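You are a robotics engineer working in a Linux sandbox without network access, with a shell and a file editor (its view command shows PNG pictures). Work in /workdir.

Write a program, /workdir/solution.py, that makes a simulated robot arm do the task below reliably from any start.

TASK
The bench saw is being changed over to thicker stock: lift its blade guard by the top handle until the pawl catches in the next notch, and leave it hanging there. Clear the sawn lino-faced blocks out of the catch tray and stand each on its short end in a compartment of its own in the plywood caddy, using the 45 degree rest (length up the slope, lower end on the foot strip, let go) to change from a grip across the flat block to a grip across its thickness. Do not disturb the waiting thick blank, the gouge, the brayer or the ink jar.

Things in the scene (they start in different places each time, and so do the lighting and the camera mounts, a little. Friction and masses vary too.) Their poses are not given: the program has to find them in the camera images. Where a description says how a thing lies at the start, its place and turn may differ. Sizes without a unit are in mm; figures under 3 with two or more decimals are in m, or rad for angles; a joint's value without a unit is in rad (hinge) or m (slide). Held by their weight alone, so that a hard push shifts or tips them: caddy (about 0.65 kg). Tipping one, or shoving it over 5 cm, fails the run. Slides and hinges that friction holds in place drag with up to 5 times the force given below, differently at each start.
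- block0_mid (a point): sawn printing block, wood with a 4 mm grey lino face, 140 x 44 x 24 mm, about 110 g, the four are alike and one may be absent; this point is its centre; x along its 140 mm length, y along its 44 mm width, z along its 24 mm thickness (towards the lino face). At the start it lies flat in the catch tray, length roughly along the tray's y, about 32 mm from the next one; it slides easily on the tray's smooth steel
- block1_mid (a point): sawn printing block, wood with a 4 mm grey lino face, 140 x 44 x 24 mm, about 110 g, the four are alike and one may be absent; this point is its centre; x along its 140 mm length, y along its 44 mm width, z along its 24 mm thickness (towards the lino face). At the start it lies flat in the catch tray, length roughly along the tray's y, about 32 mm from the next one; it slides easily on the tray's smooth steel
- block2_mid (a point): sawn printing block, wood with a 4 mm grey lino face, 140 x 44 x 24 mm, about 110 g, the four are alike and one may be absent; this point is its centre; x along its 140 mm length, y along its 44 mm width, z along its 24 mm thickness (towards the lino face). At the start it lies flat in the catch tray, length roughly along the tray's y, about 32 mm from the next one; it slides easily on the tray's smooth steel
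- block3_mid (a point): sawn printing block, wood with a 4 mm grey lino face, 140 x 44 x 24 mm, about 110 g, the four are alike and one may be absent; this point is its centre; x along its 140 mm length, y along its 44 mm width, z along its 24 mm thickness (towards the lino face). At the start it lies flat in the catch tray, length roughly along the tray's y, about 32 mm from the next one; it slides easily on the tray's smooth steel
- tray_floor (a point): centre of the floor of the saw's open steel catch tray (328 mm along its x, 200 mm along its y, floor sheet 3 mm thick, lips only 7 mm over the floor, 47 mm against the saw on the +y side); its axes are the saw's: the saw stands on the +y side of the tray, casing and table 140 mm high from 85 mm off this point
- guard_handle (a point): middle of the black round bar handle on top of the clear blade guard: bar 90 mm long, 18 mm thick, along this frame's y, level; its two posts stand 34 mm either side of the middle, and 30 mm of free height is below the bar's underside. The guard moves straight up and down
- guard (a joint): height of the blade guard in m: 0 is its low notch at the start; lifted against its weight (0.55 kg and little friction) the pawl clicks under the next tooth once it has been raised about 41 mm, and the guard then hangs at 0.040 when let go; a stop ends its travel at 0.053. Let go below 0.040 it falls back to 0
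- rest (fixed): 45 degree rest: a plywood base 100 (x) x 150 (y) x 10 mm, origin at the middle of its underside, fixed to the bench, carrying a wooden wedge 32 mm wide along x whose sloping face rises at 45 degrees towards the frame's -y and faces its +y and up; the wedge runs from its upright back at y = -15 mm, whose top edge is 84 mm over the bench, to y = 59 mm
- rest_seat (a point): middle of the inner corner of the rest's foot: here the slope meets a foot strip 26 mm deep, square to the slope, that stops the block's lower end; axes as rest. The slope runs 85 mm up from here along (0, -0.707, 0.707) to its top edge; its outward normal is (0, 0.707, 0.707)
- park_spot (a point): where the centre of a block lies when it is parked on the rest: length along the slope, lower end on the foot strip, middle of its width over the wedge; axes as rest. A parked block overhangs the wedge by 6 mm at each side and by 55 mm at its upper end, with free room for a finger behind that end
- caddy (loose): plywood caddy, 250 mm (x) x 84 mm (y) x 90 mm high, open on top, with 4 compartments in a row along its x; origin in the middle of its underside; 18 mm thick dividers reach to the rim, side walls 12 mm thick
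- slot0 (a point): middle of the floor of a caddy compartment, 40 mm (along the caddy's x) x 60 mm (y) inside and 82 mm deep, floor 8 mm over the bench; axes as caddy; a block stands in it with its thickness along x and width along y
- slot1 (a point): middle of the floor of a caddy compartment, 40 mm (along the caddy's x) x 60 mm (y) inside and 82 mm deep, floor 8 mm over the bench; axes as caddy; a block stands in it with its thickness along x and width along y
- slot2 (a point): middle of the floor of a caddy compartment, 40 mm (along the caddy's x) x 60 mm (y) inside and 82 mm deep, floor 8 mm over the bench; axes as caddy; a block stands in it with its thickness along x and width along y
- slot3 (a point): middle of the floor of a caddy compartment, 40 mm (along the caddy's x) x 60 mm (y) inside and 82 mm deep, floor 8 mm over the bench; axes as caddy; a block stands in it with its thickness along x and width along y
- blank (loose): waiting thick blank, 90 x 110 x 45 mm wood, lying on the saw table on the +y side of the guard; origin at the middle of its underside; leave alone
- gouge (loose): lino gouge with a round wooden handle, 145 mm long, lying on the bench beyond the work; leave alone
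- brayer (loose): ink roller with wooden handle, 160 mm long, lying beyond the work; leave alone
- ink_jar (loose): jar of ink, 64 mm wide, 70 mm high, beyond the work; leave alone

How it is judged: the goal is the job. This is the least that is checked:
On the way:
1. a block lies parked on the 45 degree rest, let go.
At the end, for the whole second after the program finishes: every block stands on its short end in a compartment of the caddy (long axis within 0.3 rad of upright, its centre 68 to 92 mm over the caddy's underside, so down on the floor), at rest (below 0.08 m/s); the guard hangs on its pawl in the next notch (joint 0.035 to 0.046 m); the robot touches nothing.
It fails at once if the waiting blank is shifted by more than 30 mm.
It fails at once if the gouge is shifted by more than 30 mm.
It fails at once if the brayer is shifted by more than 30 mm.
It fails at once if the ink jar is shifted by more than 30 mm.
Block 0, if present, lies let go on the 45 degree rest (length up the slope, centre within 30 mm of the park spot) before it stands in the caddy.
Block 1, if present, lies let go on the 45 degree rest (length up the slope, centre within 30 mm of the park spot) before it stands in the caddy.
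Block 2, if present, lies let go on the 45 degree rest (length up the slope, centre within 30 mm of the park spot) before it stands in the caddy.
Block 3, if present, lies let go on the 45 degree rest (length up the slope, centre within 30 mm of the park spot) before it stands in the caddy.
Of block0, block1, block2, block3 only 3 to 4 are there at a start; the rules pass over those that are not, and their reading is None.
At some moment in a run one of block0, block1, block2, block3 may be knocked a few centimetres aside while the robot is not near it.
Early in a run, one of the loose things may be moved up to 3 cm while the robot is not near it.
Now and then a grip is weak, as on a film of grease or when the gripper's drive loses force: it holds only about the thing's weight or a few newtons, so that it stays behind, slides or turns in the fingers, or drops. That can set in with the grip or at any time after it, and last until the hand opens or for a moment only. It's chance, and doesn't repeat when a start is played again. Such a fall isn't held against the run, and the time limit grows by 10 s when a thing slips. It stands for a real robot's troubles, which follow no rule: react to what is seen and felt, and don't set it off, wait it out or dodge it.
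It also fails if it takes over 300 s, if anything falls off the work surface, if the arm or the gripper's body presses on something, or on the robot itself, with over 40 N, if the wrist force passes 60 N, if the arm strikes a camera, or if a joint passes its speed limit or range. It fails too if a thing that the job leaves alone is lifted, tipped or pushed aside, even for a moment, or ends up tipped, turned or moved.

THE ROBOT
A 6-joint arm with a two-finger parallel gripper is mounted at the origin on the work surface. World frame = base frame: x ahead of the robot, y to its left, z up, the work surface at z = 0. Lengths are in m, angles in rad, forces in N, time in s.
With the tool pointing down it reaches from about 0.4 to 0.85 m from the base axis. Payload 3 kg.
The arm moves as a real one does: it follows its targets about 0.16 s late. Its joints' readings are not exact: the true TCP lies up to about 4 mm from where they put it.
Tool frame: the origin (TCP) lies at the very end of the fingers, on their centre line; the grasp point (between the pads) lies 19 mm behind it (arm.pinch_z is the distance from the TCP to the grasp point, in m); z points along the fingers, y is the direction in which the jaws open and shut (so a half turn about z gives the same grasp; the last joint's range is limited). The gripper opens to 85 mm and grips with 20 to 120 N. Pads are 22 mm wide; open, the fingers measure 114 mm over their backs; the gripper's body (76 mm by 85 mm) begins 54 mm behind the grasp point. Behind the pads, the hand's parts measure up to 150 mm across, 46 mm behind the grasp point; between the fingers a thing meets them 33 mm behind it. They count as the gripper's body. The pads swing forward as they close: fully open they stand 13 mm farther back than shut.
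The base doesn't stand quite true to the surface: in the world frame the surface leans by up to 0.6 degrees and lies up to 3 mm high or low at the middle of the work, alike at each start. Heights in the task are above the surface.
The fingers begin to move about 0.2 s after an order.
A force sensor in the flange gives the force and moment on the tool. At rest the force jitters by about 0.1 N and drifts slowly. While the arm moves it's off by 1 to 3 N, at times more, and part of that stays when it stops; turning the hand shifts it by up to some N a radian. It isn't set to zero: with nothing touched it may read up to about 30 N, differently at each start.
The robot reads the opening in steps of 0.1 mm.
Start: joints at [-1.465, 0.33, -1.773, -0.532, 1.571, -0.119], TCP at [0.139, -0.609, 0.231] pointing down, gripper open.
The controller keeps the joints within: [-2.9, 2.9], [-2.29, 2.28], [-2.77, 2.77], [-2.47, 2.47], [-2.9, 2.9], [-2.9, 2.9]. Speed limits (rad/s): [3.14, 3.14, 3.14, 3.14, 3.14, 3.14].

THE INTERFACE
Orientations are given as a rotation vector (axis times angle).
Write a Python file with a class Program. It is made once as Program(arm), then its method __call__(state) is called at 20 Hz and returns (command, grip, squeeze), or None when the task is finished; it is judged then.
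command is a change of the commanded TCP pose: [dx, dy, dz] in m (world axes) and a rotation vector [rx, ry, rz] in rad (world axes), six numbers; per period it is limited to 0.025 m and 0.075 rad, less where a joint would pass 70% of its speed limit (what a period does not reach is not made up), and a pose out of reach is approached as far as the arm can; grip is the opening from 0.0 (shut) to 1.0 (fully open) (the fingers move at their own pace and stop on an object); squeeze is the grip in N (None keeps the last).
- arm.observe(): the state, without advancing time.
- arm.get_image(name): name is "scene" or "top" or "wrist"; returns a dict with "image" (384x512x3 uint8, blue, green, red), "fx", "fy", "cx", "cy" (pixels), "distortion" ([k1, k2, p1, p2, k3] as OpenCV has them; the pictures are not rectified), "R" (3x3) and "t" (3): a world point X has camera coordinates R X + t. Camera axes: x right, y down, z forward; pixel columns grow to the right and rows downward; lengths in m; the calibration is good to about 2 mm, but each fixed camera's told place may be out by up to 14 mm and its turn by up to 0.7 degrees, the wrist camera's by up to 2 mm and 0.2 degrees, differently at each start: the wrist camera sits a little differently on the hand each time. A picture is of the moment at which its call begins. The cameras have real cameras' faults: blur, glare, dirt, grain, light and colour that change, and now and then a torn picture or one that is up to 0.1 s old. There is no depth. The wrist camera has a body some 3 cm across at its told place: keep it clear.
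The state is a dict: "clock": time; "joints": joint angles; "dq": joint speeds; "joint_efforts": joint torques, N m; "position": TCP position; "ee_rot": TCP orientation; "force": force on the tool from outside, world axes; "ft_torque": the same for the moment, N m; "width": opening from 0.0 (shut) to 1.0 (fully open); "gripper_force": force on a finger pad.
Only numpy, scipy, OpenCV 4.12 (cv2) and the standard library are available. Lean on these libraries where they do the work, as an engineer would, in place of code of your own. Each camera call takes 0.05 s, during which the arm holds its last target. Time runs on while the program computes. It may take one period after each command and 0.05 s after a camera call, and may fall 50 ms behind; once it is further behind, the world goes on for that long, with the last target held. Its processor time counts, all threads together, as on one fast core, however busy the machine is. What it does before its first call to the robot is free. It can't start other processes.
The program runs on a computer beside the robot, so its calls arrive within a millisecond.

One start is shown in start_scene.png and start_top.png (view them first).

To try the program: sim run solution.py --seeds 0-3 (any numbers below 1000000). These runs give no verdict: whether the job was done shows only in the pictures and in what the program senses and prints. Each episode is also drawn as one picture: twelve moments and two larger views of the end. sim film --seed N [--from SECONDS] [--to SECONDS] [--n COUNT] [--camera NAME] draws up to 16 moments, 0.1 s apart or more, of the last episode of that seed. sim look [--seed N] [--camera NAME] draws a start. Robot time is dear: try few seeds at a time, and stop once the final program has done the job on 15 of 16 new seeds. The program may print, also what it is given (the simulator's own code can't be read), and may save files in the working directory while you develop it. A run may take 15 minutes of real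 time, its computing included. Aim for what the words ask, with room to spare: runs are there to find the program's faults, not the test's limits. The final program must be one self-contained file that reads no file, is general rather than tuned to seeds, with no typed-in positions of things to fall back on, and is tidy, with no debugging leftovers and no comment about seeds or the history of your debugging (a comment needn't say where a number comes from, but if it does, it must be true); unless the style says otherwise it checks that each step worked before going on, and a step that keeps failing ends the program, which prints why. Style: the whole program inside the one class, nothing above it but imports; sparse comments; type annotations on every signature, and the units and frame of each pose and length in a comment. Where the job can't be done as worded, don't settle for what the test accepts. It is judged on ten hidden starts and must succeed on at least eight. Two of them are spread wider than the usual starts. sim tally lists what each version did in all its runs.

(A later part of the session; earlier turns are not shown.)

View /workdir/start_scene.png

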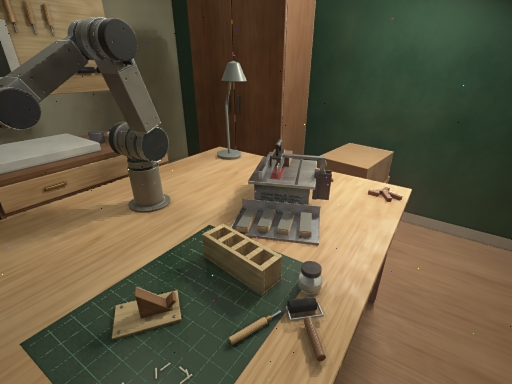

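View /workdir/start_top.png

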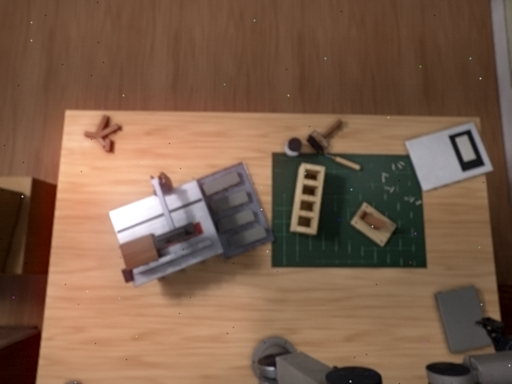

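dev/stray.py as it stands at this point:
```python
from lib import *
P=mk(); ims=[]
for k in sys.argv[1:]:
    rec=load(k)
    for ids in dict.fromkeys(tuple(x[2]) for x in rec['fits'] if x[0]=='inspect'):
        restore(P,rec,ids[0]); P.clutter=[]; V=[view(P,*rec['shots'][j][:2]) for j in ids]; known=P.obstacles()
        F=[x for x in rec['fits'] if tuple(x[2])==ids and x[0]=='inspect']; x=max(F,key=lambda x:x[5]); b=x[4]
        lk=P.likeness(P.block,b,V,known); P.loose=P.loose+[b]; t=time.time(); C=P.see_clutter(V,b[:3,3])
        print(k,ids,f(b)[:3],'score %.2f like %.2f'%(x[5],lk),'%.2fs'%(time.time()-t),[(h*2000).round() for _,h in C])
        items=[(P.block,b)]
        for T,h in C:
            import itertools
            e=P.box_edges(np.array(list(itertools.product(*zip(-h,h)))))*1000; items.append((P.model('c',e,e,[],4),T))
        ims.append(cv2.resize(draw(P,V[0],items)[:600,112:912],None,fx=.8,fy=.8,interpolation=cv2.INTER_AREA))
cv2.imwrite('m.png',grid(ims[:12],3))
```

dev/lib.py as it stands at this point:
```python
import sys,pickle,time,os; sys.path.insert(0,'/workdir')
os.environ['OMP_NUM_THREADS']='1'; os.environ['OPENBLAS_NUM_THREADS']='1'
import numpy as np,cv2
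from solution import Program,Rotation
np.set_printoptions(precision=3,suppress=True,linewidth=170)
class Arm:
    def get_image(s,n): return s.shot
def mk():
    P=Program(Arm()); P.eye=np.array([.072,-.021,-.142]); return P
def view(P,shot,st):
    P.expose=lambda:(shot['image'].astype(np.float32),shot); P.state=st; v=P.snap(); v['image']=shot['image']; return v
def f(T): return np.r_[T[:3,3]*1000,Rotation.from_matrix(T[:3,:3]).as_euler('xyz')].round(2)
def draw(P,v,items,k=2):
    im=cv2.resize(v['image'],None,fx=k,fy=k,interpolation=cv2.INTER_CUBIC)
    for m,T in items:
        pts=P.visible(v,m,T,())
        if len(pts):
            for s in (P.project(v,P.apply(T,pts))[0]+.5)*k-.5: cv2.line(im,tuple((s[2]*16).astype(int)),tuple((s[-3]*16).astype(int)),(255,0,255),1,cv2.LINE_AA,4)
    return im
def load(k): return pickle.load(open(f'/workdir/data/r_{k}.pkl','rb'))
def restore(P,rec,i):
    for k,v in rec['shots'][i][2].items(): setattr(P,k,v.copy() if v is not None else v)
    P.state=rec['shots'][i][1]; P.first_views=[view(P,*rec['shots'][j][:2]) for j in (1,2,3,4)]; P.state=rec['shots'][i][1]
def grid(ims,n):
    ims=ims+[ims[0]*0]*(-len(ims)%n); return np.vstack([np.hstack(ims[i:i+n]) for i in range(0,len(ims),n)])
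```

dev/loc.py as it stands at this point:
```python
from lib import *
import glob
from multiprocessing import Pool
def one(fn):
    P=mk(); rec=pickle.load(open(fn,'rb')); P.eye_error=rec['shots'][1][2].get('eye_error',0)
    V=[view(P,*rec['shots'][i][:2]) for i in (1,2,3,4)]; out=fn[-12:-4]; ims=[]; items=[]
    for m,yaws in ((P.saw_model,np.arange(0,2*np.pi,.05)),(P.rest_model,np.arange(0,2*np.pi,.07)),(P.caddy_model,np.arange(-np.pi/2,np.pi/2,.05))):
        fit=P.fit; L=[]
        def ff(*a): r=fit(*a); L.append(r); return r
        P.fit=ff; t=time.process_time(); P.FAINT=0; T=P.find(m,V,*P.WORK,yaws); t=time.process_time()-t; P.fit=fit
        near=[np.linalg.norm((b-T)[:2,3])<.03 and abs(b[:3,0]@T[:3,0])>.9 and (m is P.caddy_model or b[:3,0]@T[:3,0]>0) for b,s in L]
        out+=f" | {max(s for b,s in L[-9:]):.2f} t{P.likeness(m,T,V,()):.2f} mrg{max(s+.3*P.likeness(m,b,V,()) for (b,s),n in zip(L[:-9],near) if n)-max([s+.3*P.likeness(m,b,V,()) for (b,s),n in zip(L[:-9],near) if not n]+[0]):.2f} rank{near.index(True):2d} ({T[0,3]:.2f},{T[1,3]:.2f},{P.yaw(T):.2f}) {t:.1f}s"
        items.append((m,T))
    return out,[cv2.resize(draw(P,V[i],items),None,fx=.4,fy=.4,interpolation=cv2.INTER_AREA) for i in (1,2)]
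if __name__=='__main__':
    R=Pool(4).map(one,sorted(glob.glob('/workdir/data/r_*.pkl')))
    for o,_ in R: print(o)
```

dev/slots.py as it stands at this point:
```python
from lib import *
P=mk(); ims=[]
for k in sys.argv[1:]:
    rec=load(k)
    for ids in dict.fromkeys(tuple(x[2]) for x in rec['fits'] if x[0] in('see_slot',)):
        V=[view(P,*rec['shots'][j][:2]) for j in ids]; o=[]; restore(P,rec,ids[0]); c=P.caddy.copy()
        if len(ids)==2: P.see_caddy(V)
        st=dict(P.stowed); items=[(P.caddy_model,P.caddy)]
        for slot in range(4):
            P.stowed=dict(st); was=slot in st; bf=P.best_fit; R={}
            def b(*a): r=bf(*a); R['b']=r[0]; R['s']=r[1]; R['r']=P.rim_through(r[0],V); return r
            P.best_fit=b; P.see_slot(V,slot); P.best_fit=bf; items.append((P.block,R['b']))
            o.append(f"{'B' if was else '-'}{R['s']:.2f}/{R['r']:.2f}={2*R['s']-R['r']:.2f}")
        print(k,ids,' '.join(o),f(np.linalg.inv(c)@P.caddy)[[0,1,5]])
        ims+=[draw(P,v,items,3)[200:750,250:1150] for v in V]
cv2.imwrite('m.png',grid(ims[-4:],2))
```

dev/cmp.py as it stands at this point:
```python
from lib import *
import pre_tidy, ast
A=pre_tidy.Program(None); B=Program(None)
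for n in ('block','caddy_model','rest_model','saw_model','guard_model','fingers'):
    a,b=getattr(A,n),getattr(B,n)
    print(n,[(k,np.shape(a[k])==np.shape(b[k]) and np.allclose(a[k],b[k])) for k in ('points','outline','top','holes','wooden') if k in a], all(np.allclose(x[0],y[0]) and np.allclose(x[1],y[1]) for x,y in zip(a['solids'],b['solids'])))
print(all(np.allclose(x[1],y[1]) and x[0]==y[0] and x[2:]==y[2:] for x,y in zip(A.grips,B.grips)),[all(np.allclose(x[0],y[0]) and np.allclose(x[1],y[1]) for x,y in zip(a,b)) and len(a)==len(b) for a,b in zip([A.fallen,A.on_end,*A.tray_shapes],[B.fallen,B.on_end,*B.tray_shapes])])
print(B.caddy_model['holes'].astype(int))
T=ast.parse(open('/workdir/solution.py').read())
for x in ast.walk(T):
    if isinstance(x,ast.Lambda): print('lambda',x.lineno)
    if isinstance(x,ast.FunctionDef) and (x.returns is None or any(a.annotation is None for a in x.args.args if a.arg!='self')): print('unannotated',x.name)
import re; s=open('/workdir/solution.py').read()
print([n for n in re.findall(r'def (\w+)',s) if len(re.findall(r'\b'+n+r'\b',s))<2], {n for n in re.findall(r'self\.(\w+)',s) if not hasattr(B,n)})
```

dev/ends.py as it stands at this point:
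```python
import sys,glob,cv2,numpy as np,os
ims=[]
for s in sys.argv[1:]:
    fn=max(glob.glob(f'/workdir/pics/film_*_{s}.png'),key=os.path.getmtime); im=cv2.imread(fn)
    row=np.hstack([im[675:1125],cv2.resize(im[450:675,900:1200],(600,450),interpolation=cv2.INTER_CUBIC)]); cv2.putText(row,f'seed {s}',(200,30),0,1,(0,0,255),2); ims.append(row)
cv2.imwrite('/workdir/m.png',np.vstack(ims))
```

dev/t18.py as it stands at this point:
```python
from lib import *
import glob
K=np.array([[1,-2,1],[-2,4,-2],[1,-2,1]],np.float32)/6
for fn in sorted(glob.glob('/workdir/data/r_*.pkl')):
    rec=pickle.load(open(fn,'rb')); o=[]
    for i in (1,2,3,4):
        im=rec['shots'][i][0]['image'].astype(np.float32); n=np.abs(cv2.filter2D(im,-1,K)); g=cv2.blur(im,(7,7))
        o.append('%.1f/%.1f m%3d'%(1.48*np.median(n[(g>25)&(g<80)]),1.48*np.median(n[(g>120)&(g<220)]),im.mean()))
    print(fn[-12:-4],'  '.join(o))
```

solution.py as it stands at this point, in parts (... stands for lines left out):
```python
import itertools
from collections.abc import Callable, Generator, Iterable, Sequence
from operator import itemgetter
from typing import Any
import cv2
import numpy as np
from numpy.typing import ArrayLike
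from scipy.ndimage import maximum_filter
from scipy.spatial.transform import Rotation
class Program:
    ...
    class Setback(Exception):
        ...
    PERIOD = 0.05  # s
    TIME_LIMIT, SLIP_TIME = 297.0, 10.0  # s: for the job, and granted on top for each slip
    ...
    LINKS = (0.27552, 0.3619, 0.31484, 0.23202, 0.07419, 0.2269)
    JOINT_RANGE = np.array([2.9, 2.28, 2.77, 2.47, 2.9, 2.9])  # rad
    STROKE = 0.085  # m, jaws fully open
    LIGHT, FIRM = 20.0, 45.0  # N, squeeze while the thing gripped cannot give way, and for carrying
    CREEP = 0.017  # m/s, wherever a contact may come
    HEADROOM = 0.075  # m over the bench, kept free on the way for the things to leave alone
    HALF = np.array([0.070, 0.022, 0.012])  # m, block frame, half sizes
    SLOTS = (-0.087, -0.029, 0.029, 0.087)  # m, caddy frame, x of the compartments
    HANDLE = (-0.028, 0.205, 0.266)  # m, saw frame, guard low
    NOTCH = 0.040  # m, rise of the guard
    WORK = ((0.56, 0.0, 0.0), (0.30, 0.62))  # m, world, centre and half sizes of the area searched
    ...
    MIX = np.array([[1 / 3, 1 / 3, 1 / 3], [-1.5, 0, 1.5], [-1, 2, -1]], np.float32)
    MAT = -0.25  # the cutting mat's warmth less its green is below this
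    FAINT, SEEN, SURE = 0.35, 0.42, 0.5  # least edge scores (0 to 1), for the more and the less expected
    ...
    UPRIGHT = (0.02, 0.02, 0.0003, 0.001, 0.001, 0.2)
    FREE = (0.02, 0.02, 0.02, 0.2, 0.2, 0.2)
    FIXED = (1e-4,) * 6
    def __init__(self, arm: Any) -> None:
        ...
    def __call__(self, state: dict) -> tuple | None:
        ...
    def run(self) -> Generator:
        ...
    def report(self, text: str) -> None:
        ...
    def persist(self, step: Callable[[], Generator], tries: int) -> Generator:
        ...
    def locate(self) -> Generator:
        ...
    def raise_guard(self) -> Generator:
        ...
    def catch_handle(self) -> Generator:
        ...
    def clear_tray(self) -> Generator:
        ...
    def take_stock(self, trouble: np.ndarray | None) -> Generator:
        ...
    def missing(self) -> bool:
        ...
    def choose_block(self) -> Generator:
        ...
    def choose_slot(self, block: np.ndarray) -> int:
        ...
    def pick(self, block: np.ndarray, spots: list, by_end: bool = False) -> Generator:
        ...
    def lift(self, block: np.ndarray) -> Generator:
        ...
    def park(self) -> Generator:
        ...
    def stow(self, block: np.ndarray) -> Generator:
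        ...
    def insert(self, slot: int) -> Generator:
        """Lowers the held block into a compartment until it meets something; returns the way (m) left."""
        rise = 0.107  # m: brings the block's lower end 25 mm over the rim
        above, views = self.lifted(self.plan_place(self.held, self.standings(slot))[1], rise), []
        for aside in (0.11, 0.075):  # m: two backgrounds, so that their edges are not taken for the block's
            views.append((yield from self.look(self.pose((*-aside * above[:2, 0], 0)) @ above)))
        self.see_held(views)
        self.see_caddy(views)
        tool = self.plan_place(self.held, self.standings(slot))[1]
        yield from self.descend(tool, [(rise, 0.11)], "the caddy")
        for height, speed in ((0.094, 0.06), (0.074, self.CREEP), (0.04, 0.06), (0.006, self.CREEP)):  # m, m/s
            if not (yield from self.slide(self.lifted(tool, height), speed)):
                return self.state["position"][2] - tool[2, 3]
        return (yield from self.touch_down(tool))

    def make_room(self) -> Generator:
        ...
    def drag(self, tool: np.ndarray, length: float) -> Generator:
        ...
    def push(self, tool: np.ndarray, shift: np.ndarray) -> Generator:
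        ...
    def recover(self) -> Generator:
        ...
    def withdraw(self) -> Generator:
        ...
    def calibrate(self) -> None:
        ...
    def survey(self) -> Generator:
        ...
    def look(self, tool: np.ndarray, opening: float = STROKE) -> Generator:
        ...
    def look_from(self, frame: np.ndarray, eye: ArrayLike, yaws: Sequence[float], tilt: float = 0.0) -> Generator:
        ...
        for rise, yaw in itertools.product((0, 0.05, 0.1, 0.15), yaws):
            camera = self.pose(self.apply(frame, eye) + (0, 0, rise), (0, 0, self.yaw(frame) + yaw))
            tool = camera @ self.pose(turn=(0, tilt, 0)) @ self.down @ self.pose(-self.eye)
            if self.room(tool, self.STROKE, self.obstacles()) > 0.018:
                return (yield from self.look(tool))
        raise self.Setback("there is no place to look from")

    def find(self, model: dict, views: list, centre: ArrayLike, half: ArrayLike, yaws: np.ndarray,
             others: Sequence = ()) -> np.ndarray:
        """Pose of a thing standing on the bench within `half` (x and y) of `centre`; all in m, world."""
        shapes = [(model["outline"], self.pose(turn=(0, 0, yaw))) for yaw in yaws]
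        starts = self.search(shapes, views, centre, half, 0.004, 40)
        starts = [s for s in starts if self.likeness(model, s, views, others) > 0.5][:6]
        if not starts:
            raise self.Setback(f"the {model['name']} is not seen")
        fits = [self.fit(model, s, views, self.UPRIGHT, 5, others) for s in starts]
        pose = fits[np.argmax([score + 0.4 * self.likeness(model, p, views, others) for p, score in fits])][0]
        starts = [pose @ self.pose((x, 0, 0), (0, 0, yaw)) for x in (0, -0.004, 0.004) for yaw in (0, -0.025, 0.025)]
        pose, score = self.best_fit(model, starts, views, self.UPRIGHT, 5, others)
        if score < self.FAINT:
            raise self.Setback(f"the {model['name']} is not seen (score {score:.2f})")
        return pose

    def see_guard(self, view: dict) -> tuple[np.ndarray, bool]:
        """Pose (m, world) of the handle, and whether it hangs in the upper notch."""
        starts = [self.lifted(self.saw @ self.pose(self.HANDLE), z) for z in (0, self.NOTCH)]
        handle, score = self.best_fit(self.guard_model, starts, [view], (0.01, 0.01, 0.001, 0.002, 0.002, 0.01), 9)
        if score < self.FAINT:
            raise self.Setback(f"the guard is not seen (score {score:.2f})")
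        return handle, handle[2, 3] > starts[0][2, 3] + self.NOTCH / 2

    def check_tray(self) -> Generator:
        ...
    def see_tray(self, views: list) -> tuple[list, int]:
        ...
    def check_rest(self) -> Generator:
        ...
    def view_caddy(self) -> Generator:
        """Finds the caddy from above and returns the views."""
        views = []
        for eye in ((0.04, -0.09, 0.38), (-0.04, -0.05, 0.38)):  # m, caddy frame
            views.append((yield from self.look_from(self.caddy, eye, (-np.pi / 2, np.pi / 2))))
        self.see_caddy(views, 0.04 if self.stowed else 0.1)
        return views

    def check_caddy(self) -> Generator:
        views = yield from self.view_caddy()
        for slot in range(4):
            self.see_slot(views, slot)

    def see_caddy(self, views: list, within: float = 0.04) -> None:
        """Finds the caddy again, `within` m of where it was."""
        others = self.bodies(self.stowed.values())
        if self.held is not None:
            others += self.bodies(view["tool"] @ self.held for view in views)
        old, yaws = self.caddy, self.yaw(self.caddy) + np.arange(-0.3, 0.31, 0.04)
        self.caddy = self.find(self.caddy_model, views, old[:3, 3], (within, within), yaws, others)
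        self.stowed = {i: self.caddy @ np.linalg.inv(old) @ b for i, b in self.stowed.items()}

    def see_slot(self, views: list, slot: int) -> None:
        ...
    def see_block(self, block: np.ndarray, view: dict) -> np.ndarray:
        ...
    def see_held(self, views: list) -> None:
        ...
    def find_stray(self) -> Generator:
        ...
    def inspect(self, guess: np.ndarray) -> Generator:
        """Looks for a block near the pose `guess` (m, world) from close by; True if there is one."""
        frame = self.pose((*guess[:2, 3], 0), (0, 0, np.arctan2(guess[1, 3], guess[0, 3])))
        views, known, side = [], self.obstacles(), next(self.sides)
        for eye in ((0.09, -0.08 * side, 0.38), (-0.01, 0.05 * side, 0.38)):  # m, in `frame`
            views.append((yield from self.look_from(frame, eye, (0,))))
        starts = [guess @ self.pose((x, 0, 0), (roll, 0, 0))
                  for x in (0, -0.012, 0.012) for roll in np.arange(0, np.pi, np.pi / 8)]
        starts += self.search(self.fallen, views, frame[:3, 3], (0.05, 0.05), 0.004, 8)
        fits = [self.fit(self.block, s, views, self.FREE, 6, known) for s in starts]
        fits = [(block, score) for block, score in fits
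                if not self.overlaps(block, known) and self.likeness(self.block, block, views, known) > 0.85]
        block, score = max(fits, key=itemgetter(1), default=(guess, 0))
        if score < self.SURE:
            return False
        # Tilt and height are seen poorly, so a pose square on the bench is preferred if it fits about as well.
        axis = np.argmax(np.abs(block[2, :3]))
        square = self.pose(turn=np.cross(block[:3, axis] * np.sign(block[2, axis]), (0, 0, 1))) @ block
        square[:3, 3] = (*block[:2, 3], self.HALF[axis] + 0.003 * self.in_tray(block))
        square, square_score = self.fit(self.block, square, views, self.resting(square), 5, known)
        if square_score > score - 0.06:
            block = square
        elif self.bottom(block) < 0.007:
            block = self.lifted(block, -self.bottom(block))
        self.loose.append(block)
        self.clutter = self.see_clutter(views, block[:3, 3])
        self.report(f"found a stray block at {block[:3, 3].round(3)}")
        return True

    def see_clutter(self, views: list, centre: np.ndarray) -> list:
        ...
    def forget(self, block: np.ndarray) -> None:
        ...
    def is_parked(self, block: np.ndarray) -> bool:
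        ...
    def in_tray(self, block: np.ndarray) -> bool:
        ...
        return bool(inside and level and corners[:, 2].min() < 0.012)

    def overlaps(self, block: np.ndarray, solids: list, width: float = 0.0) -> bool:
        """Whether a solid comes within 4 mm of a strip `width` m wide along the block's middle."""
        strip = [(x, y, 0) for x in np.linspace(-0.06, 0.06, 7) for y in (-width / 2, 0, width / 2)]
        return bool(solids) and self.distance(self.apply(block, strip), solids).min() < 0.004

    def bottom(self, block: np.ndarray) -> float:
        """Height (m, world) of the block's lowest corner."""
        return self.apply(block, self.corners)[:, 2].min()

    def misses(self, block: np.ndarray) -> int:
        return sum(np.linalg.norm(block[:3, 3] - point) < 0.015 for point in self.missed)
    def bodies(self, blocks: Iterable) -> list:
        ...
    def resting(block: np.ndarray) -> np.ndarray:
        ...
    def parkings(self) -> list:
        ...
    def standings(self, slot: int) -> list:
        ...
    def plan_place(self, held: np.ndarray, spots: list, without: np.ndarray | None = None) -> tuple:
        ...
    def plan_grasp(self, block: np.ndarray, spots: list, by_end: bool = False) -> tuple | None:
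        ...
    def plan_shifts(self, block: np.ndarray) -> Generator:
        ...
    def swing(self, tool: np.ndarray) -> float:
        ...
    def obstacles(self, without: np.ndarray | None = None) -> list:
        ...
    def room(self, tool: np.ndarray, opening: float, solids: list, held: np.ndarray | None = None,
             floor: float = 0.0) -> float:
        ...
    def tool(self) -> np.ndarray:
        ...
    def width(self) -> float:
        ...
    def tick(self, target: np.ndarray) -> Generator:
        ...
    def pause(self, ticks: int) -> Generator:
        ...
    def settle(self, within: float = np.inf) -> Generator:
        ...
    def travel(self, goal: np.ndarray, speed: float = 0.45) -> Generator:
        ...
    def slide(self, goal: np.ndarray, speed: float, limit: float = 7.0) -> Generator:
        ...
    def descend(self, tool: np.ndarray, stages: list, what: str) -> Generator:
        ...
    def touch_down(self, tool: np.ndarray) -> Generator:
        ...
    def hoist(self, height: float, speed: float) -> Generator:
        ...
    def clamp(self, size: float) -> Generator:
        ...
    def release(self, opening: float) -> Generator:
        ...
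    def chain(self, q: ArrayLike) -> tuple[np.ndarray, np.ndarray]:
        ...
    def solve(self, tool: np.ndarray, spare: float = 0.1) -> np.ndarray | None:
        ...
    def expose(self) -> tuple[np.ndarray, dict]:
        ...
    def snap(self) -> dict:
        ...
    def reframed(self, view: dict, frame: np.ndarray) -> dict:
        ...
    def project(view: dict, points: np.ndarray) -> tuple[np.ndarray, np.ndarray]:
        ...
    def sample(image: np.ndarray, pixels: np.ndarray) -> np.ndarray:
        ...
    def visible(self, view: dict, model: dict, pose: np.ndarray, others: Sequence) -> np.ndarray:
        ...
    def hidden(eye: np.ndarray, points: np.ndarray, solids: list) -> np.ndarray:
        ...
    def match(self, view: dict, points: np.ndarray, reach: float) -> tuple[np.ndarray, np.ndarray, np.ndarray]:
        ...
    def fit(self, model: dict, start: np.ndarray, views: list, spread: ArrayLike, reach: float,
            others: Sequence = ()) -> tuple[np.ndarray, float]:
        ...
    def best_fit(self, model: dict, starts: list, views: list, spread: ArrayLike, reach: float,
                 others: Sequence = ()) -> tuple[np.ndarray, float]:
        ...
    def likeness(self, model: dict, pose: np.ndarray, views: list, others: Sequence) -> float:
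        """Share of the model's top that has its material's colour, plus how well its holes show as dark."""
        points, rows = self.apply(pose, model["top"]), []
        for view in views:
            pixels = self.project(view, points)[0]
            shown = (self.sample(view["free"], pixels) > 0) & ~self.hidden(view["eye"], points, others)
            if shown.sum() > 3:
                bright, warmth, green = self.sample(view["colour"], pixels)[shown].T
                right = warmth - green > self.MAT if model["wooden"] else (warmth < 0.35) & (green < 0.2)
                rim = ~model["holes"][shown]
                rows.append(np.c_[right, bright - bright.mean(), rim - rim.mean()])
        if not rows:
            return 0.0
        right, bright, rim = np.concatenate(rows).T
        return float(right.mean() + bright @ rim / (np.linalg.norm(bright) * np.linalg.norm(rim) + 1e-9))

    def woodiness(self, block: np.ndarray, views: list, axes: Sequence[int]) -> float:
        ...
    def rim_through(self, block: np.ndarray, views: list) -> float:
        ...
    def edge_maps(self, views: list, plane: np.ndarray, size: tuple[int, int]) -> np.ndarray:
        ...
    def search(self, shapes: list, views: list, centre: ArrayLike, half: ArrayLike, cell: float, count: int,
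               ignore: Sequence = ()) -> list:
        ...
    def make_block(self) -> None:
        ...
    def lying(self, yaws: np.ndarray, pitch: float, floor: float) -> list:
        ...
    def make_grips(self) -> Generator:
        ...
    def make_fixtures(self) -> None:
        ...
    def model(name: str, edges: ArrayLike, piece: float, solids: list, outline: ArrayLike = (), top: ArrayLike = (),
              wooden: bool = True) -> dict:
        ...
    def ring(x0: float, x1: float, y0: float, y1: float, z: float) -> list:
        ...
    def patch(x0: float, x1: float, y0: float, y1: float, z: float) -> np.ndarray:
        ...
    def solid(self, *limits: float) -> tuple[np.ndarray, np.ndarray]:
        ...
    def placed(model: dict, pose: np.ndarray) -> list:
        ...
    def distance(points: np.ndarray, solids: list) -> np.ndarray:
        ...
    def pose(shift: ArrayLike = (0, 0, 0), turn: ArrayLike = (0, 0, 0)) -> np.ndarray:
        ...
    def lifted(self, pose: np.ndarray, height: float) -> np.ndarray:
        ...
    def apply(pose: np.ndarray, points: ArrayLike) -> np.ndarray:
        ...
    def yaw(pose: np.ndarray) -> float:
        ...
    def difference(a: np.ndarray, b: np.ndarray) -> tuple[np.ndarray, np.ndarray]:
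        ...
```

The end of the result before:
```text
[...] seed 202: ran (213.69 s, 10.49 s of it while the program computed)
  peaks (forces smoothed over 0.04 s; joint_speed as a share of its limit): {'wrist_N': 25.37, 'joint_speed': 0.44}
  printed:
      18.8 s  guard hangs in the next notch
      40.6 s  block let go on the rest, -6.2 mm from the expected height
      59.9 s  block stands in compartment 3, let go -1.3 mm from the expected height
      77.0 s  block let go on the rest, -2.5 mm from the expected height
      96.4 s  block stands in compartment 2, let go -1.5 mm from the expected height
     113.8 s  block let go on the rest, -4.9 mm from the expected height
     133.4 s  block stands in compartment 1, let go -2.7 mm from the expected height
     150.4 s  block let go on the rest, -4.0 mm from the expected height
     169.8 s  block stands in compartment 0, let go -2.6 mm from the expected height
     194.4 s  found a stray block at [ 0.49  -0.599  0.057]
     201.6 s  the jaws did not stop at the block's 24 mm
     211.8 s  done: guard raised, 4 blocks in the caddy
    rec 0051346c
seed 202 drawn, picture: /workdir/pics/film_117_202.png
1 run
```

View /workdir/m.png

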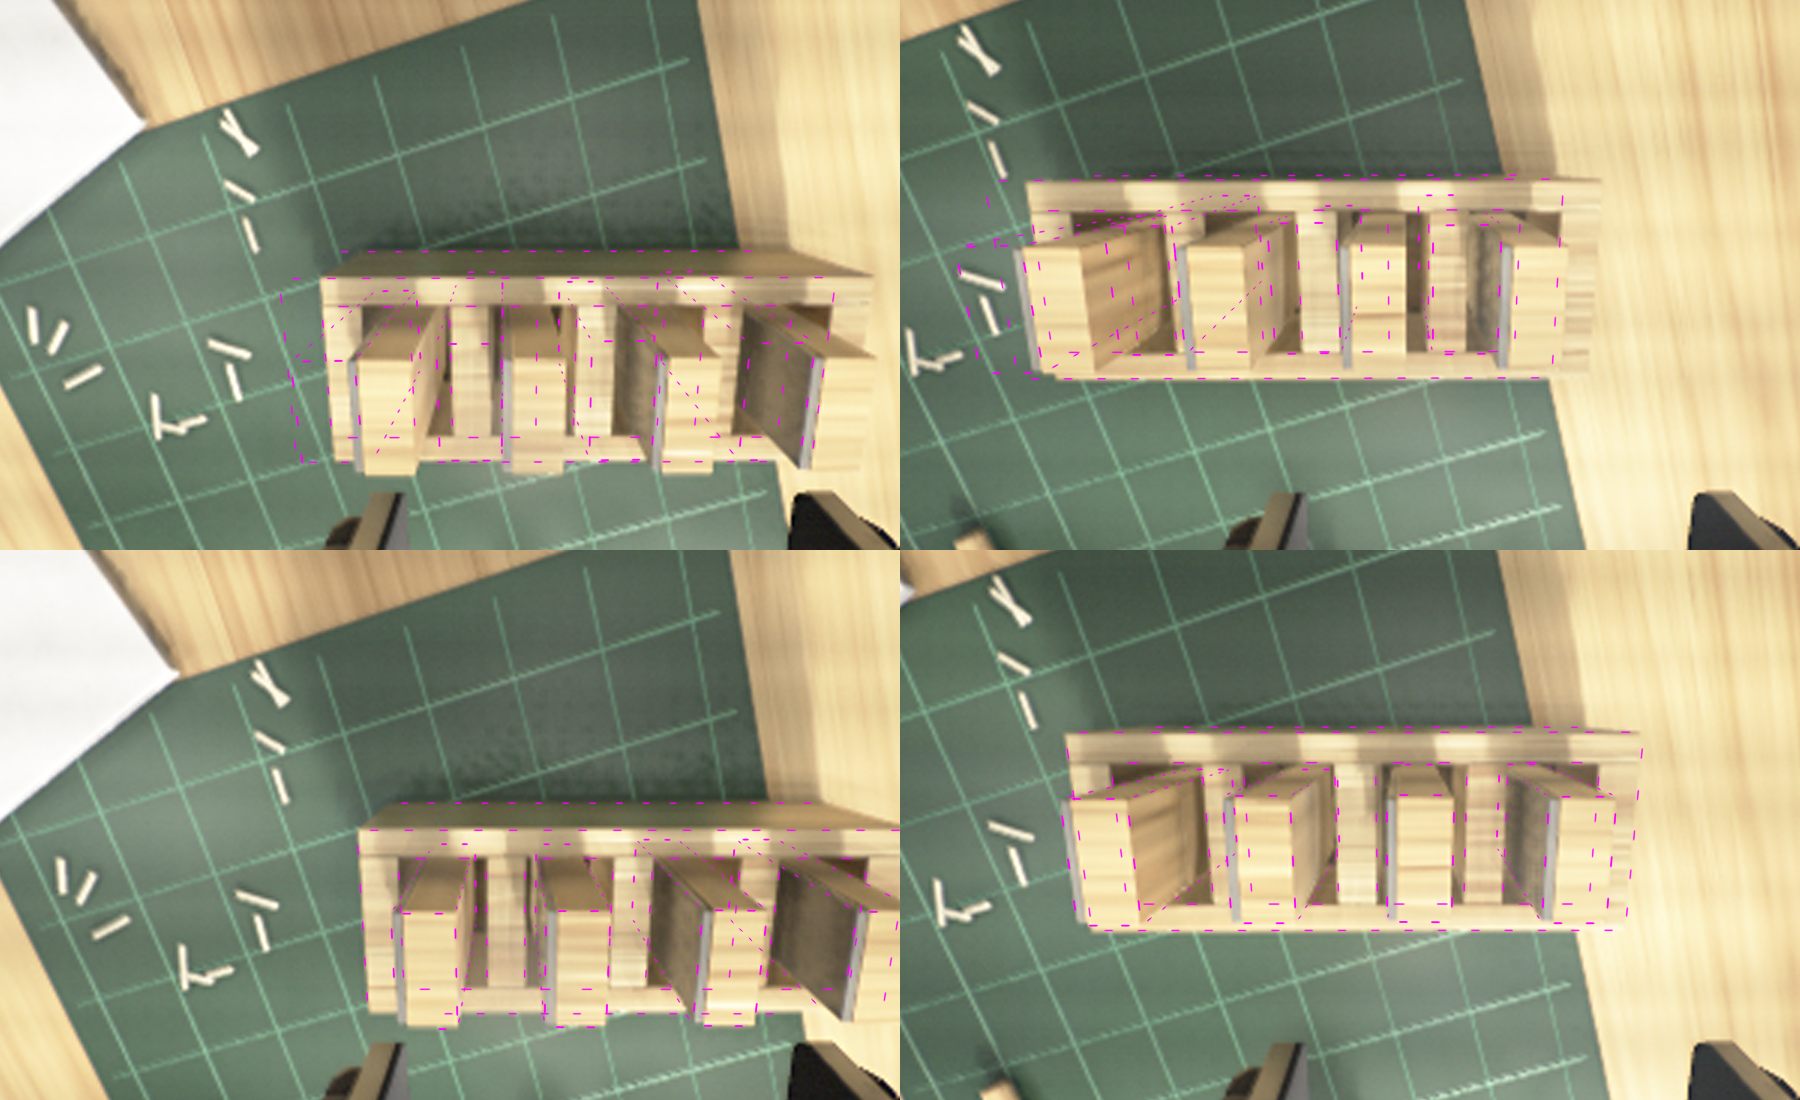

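```bash
cd /workdir && python3 dev/stray.py 0051346c | cut -c1-100; python3 - <<'E'
s=open('solution.py').read()
def rep(a,b):
    global s
    assert s.count(a)==1,(a,s.count(a)); s=s.replace(a,b)
old=s[s.index("    def find(self"):s.index("    def see_guard")]
rep(old,'''    def find(self, model: dict, views: list, centre: ArrayLike, half: ArrayLike, yaws: np.ndarray,
             others: Sequence = (), likely: Sequence = ()) -> np.ndarray:
        """Pose of a thing on the bench within `half` of `centre`, the poses `likely` being favoured (m, world)."""
        shapes = [(model["outline"], self.pose(turn=(0, 0, yaw))) for yaw in yaws]
        starts = self.search(shapes, views, centre, half, 0.004, 40)
        starts = [*likely, *[s for s in starts if self.likeness(model, s, views, others) > 0.5][:6]]
        if not starts:
            raise self.Setback(f"the {model['name']} is not seen")
        fits = [self.fit(model, s, views, self.UPRIGHT, 5, others) for s in starts]
        merits = np.array([score + 0.4 * self.likeness(model, pose, views, others) for pose, score in fits])
        merits[:len(likely)] += 0.1
        pose = fits[merits.argmax()][0]
        starts = [pose @ self.pose((x, 0, 0), (0, 0, yaw)) for x in (0, -0.004, 0.004) for yaw in (0, -0.025, 0.025)]
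        pose, score = self.best_fit(model, starts, views, self.UPRIGHT, 5, others)
        if score < self.FAINT:
            raise self.Setback(f"the {model['name']} is not seen (score {score:.2f})")
        return pose

''')
rep('''    def see_caddy(self, views: list, within: float = 0.04) -> None:
        """Finds the caddy again, `within` m of where it was."""
''','''    def see_caddy(self, views: list) -> None:
        """Finds the caddy again: while it is empty it may have been moved, later on hardly."""
''')
rep('''        self.caddy = self.find(self.caddy_model, views, old[:3, 3], (within, within), yaws, others)
''','''        within, likely = (0.04, [old]) if others else (0.1, [])  # m
        self.caddy = self.find(self.caddy_model, views, old[:3, 3], (within, within), yaws, others, likely)
''')
rep("self.see_caddy(views, 0.04 if self.stowed else 0.1)","self.see_caddy(views)")
rep('''        fits = [(block, score) for block, score in fits
                if not self.overlaps(block, known) and self.likeness(self.block, block, views, known) > 0.85]
''','''        fits = [(block, score) for block, score in fits
                if self.can_lie(block, known) and self.likeness(self.block, block, views, known) > 0.85]
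''')
rep('''    def bottom(self''','''    def can_lie(self, block: np.ndarray, solids: list) -> bool:
        """Whether the block is clear of the solids and yet rests on the bench or on one of them."""
        propped = self.distance(self.apply(block, self.block["points"][:, 3]), solids).min() < 0.01
        return not self.overlaps(block, solids) and (propped or self.bottom(block) < 0.015)

    def bottom(self''')
open('solution.py','w').write(s)
E
cat > dev/t28.py <<'E'
from lib import *
import glob
from multiprocessing import Pool
def one(fn):
    P=mk(); rec=pickle.load(open(fn,'rb')); k=fn[-12:-4]; out=[]
    if len(rec['shots'])<7 or not any(x[0]=='see_held' and len(x[2])==2 for x in rec['fits']): return out
    for ids in dict.fromkeys(tuple(x[2]) for x in rec['fits'] if x[0]=='find' and x[1]=='caddy' and len(x[2])==2):
        restore(P,rec,ids[0]); V=[view(P,*rec['shots'][j][:2]) for j in ids]; old=P.caddy.copy()
        if not P.stowed and P.held is None: continue
        others=P.bodies(P.stowed.values())+([] if P.held is None else P.bodies(v['tool']@P.held for v in V))
        fit=P.fit; L=[]
        def ff(*a): r=fit(*a); L.append(r); return r
        P.fit=ff; P.see_caddy(V); P.fit=fit
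        M=[(s+.4*P.likeness(P.caddy_model,b,V,others),np.linalg.norm((b-old)[:2,3])) for b,s in L[:-9]]
        out.append((round(M[0][0]-max([m for m,d in M if d>.009]+[0]),2),k,ids,len(P.stowed),P.held is not None,round(1000*np.linalg.norm((P.caddy-old)[:2,3]),1)))
    return out
R=sum(Pool(4).map(one,sorted(glob.glob('/workdir/data/r_*.pkl')),1),[]); print(len(R)); [print(*r) for r in sorted(R)[:10]]; print(sorted(r[-1] for r in R)[-6:])
E
python3 dev/t28.py; python3 - <<'E'
import sys; sys.path.insert(0,'/workdir/dev')
from lib import *
P=mk()
for k in ('0051346c','0019bd35','004a0fee','0086b402','0009b5f8','0046059c','0013faff','003811d8'):
    rec=load(k)
    for ids in dict.fromkeys(tuple(x[2]) for x in rec['fits'] if x[0]=='inspect'):
        restore(P,rec,ids[0]); V=[view(P,*rec['shots'][j][:2]) for j in ids]; known=P.obstacles()
        F=[x for x in rec['fits'] if tuple(x[2])==ids and x[0]=='inspect']
        G=[x for x in F if P.can_lie(x[4],known) and P.likeness(P.block,x[4],V,known)>.85]
        print(k,ids,'all %.2f'%max(x[5] for x in F),'valid %.2f'%max([x[5] for x in G]+[0]))
E
```

```text
0051346c (49, 50) [ 474.82 -463.47   22.19] score 0.61 like 1.00 0.35s [array([22., 31., 22.])]
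34
-0.3 0051346c (56, 57) 1 False 17.9
-0.3 008c0ef3 (26, 27) 1 True 14.0
-0.26 00377799 (30, 31) 1 True 13.9
-0.08 0051346c (43, 44) 4 False 1.5
0.13 004a0fee (61, 62) 1 True 6.1
0.19 0019bd35 (73, 74) 4 False 1.5
0.26 004a0fee (53, 54) 0 True 6.7
0.32 0019bd35 (68, 69) 3 True 0.7
0.4 0019bd35 (52, 53) 1 True 0.5
0.41 0051346c (38, 39) 3 True 0.7
[np.float64(2.1), np.float64(6.1), np.float64(6.7), np.float64(13.9), np.float64(14.0), np.float64(17.9)]
0051346c (49, 50) all 0.61 valid 0.00
0051346c (51, 52) all 0.59 valid 0.51
0019bd35 (22, 23) all 0.69 valid 0.69
0019bd35 (36, 37) all 0.69 valid 0.69
004a0fee (22, 23) all 0.72 valid 0.72
004a0fee (37, 38) all 0.67 valid 0.67
004a0fee (48, 49) all 0.69 valid 0.69
0086b402 (22, 23) all 0.74 valid 0.74
0086b402 (35, 36) all 0.65 valid 0.65
0009b5f8 (36, 37) all 0.78 valid 0.78
0009b5f8 (60, 61) all 0.73 valid 0.73
0046059c (18, 19) all 0.63 valid 0.63
0046059c (20, 21) all 0.64 valid 0.64
0013faff (18, 19) all 0.75 valid 0.75
0013faff (20, 21) all 0.66 valid 0.66
003811d8 (26, 27) all 0.76 valid 0.76
003811d8 (41, 42) all 0.74 valid 0.74
Traceback (most recent call last):
  File "/workdir/dev/stray.py", line 13, in <module>
    e=P.box_edges(np.array(list(itertools.product(*zip(-h,h)))))*1000; items.append((P.model('c',e,e,[],4),T))
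      ^^^^^^^^^^^
AttributeError: 'Program' object has no attribute 'box_edges'
```

```bash
cd /workdir && python3 - <<'E'
s=open('solution.py').read()
def rep(a,b):
    global s
    assert s.count(a)==1,(a,s.count(a)); s=s.replace(a,b)
rep("merits[:len(likely)] += 0.1\n","merits[:len(likely)] += 0.15\n")
rep('''        if score < self.SURE:
            return False''','''        if score < self.SURE + 0.06:
            return False''')
rep('''                rim = ~model["holes"][shown]
                rows.append(np.c_[right, bright - bright.mean(), rim - rim.mean()])
''','''                holes = model["holes"][shown]
                rows.append(np.c_[right, holes, bright - bright.mean(), holes.mean() - holes])
''')
rep('''        right, bright, rim = np.concatenate(rows).T
        return float(right.mean() + bright @ rim / (np.linalg.norm(bright) * np.linalg.norm(rim) + 1e-9))
''','''        right, holes, bright, pattern = np.concatenate(rows).T
        agreement = bright @ pattern / (np.linalg.norm(bright) * np.linalg.norm(pattern) + 1e-9)
        return float(right.mean() + agreement * min(2.25 * holes.mean(), 1))  # it says less as holes are hidden
''')
open('solution.py','w').write(s)
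E
python3 dev/t28.py; python3 dev/loc.py | awk -F'|' '{print $4}' | awk '{print $3}' | sort | head -4 | tr '\n' ' '; python3 dev/slots.py 0051346c | tail -2; awk 'length>120' solution.py; (cd dev; python3 cmp.py | tail -1)
```

```text
34
-0.3 0051346c (56, 57) 1 False 17.9
-0.28 008c0ef3 (26, 27) 1 True 14.0
-0.25 00377799 (30, 31) 1 True 13.9
-0.08 0051346c (43, 44) 4 False 1.5
0.08 004a0fee (61, 62) 1 True 6.1
0.17 0019bd35 (68, 69) 3 True 0.7
0.19 0019bd35 (73, 74) 4 False 1.5
0.24 0009b5f8 (73, 74) 3 False 0.9
0.24 004a0fee (74, 75) 3 False 1.2
0.26 004a0fee (53, 54) 0 True 6.7
[np.float64(2.1), np.float64(6.1), np.float64(6.7), np.float64(13.9), np.float64(14.0), np.float64(17.9)]
mrg0.02 mrg0.02 mrg0.03 mrg0.04 0051346c (43, 44) B0.53/0.25=0.81 B0.60/0.27=0.92 B0.62/0.26=0.98 B0.64/0.29=0.99 [-1.15 -1.01  0.  ]
0051346c (56, 57) B0.52/0.21=0.84 -0.59/0.27=0.91 -0.54/0.24=0.84 -0.57/0.33=0.81 [-17.86   0.02   0.  ]
['__init__', '__call__'] set()
```

```bash
cd /workdir && md5sum solution.py; sim run solution.py --seeds 300-303 | tee dev/final_1.txt | grep -vE "let go|drawn"; python3 dev/ends.py 300 301 302 303
```

View /workdir/m.png

```text
c14aaa75fe46db628cf017c7877631f5  solution.py
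seed 300: ran (182.92 s, 7.33 s of it while the program computed)
  peaks (forces smoothed over 0.04 s; joint_speed as a share of its limit): {'wrist_N': 16.34, 'joint_speed': 0.45}
  printed:
      17.2 s  guard hangs in the next notch
      65.6 s  the grip is too weak to carry the block
     181.0 s  done: guard raised, 4 blocks in the caddy
seed 301: ran (189.7 s, 7.1 s of it while the program computed)
  peaks (forces smoothed over 0.04 s; joint_speed as a share of its limit): {'wrist_N': 24.2, 'joint_speed': 0.43}
  printed:
      17.2 s  guard hangs in the next notch
     105.1 s  the grip is too weak to carry the block
     187.7 s  done: guard raised, 4 blocks in the caddy
seed 302: ran (165.3 s, 7.1 s of it while the program computed)
  peaks (forces smoothed over 0.04 s; joint_speed as a share of its limit): {'wrist_N': 20.57, 'joint_speed': 0.44}
  printed:
      17.8 s  guard hangs in the next notch
      33.6 s  the grip is too weak to carry the block
      45.2 s  the grip is too weak to carry the block
     163.4 s  done: guard raised, 3 blocks in the caddy
seed 303: ran (186.33 s, 6.53 s of it while the program computed)
  peaks (forces smoothed over 0.04 s; joint_speed as a share of its limit): {'wrist_N': 24.49, 'joint_speed': 0.41}
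  printed:
      17.0 s  guard hangs in the next notch
      82.8 s  the grip is too weak to carry the block
     184.6 s  done: guard raised, 4 blocks in the caddy
4 run
```

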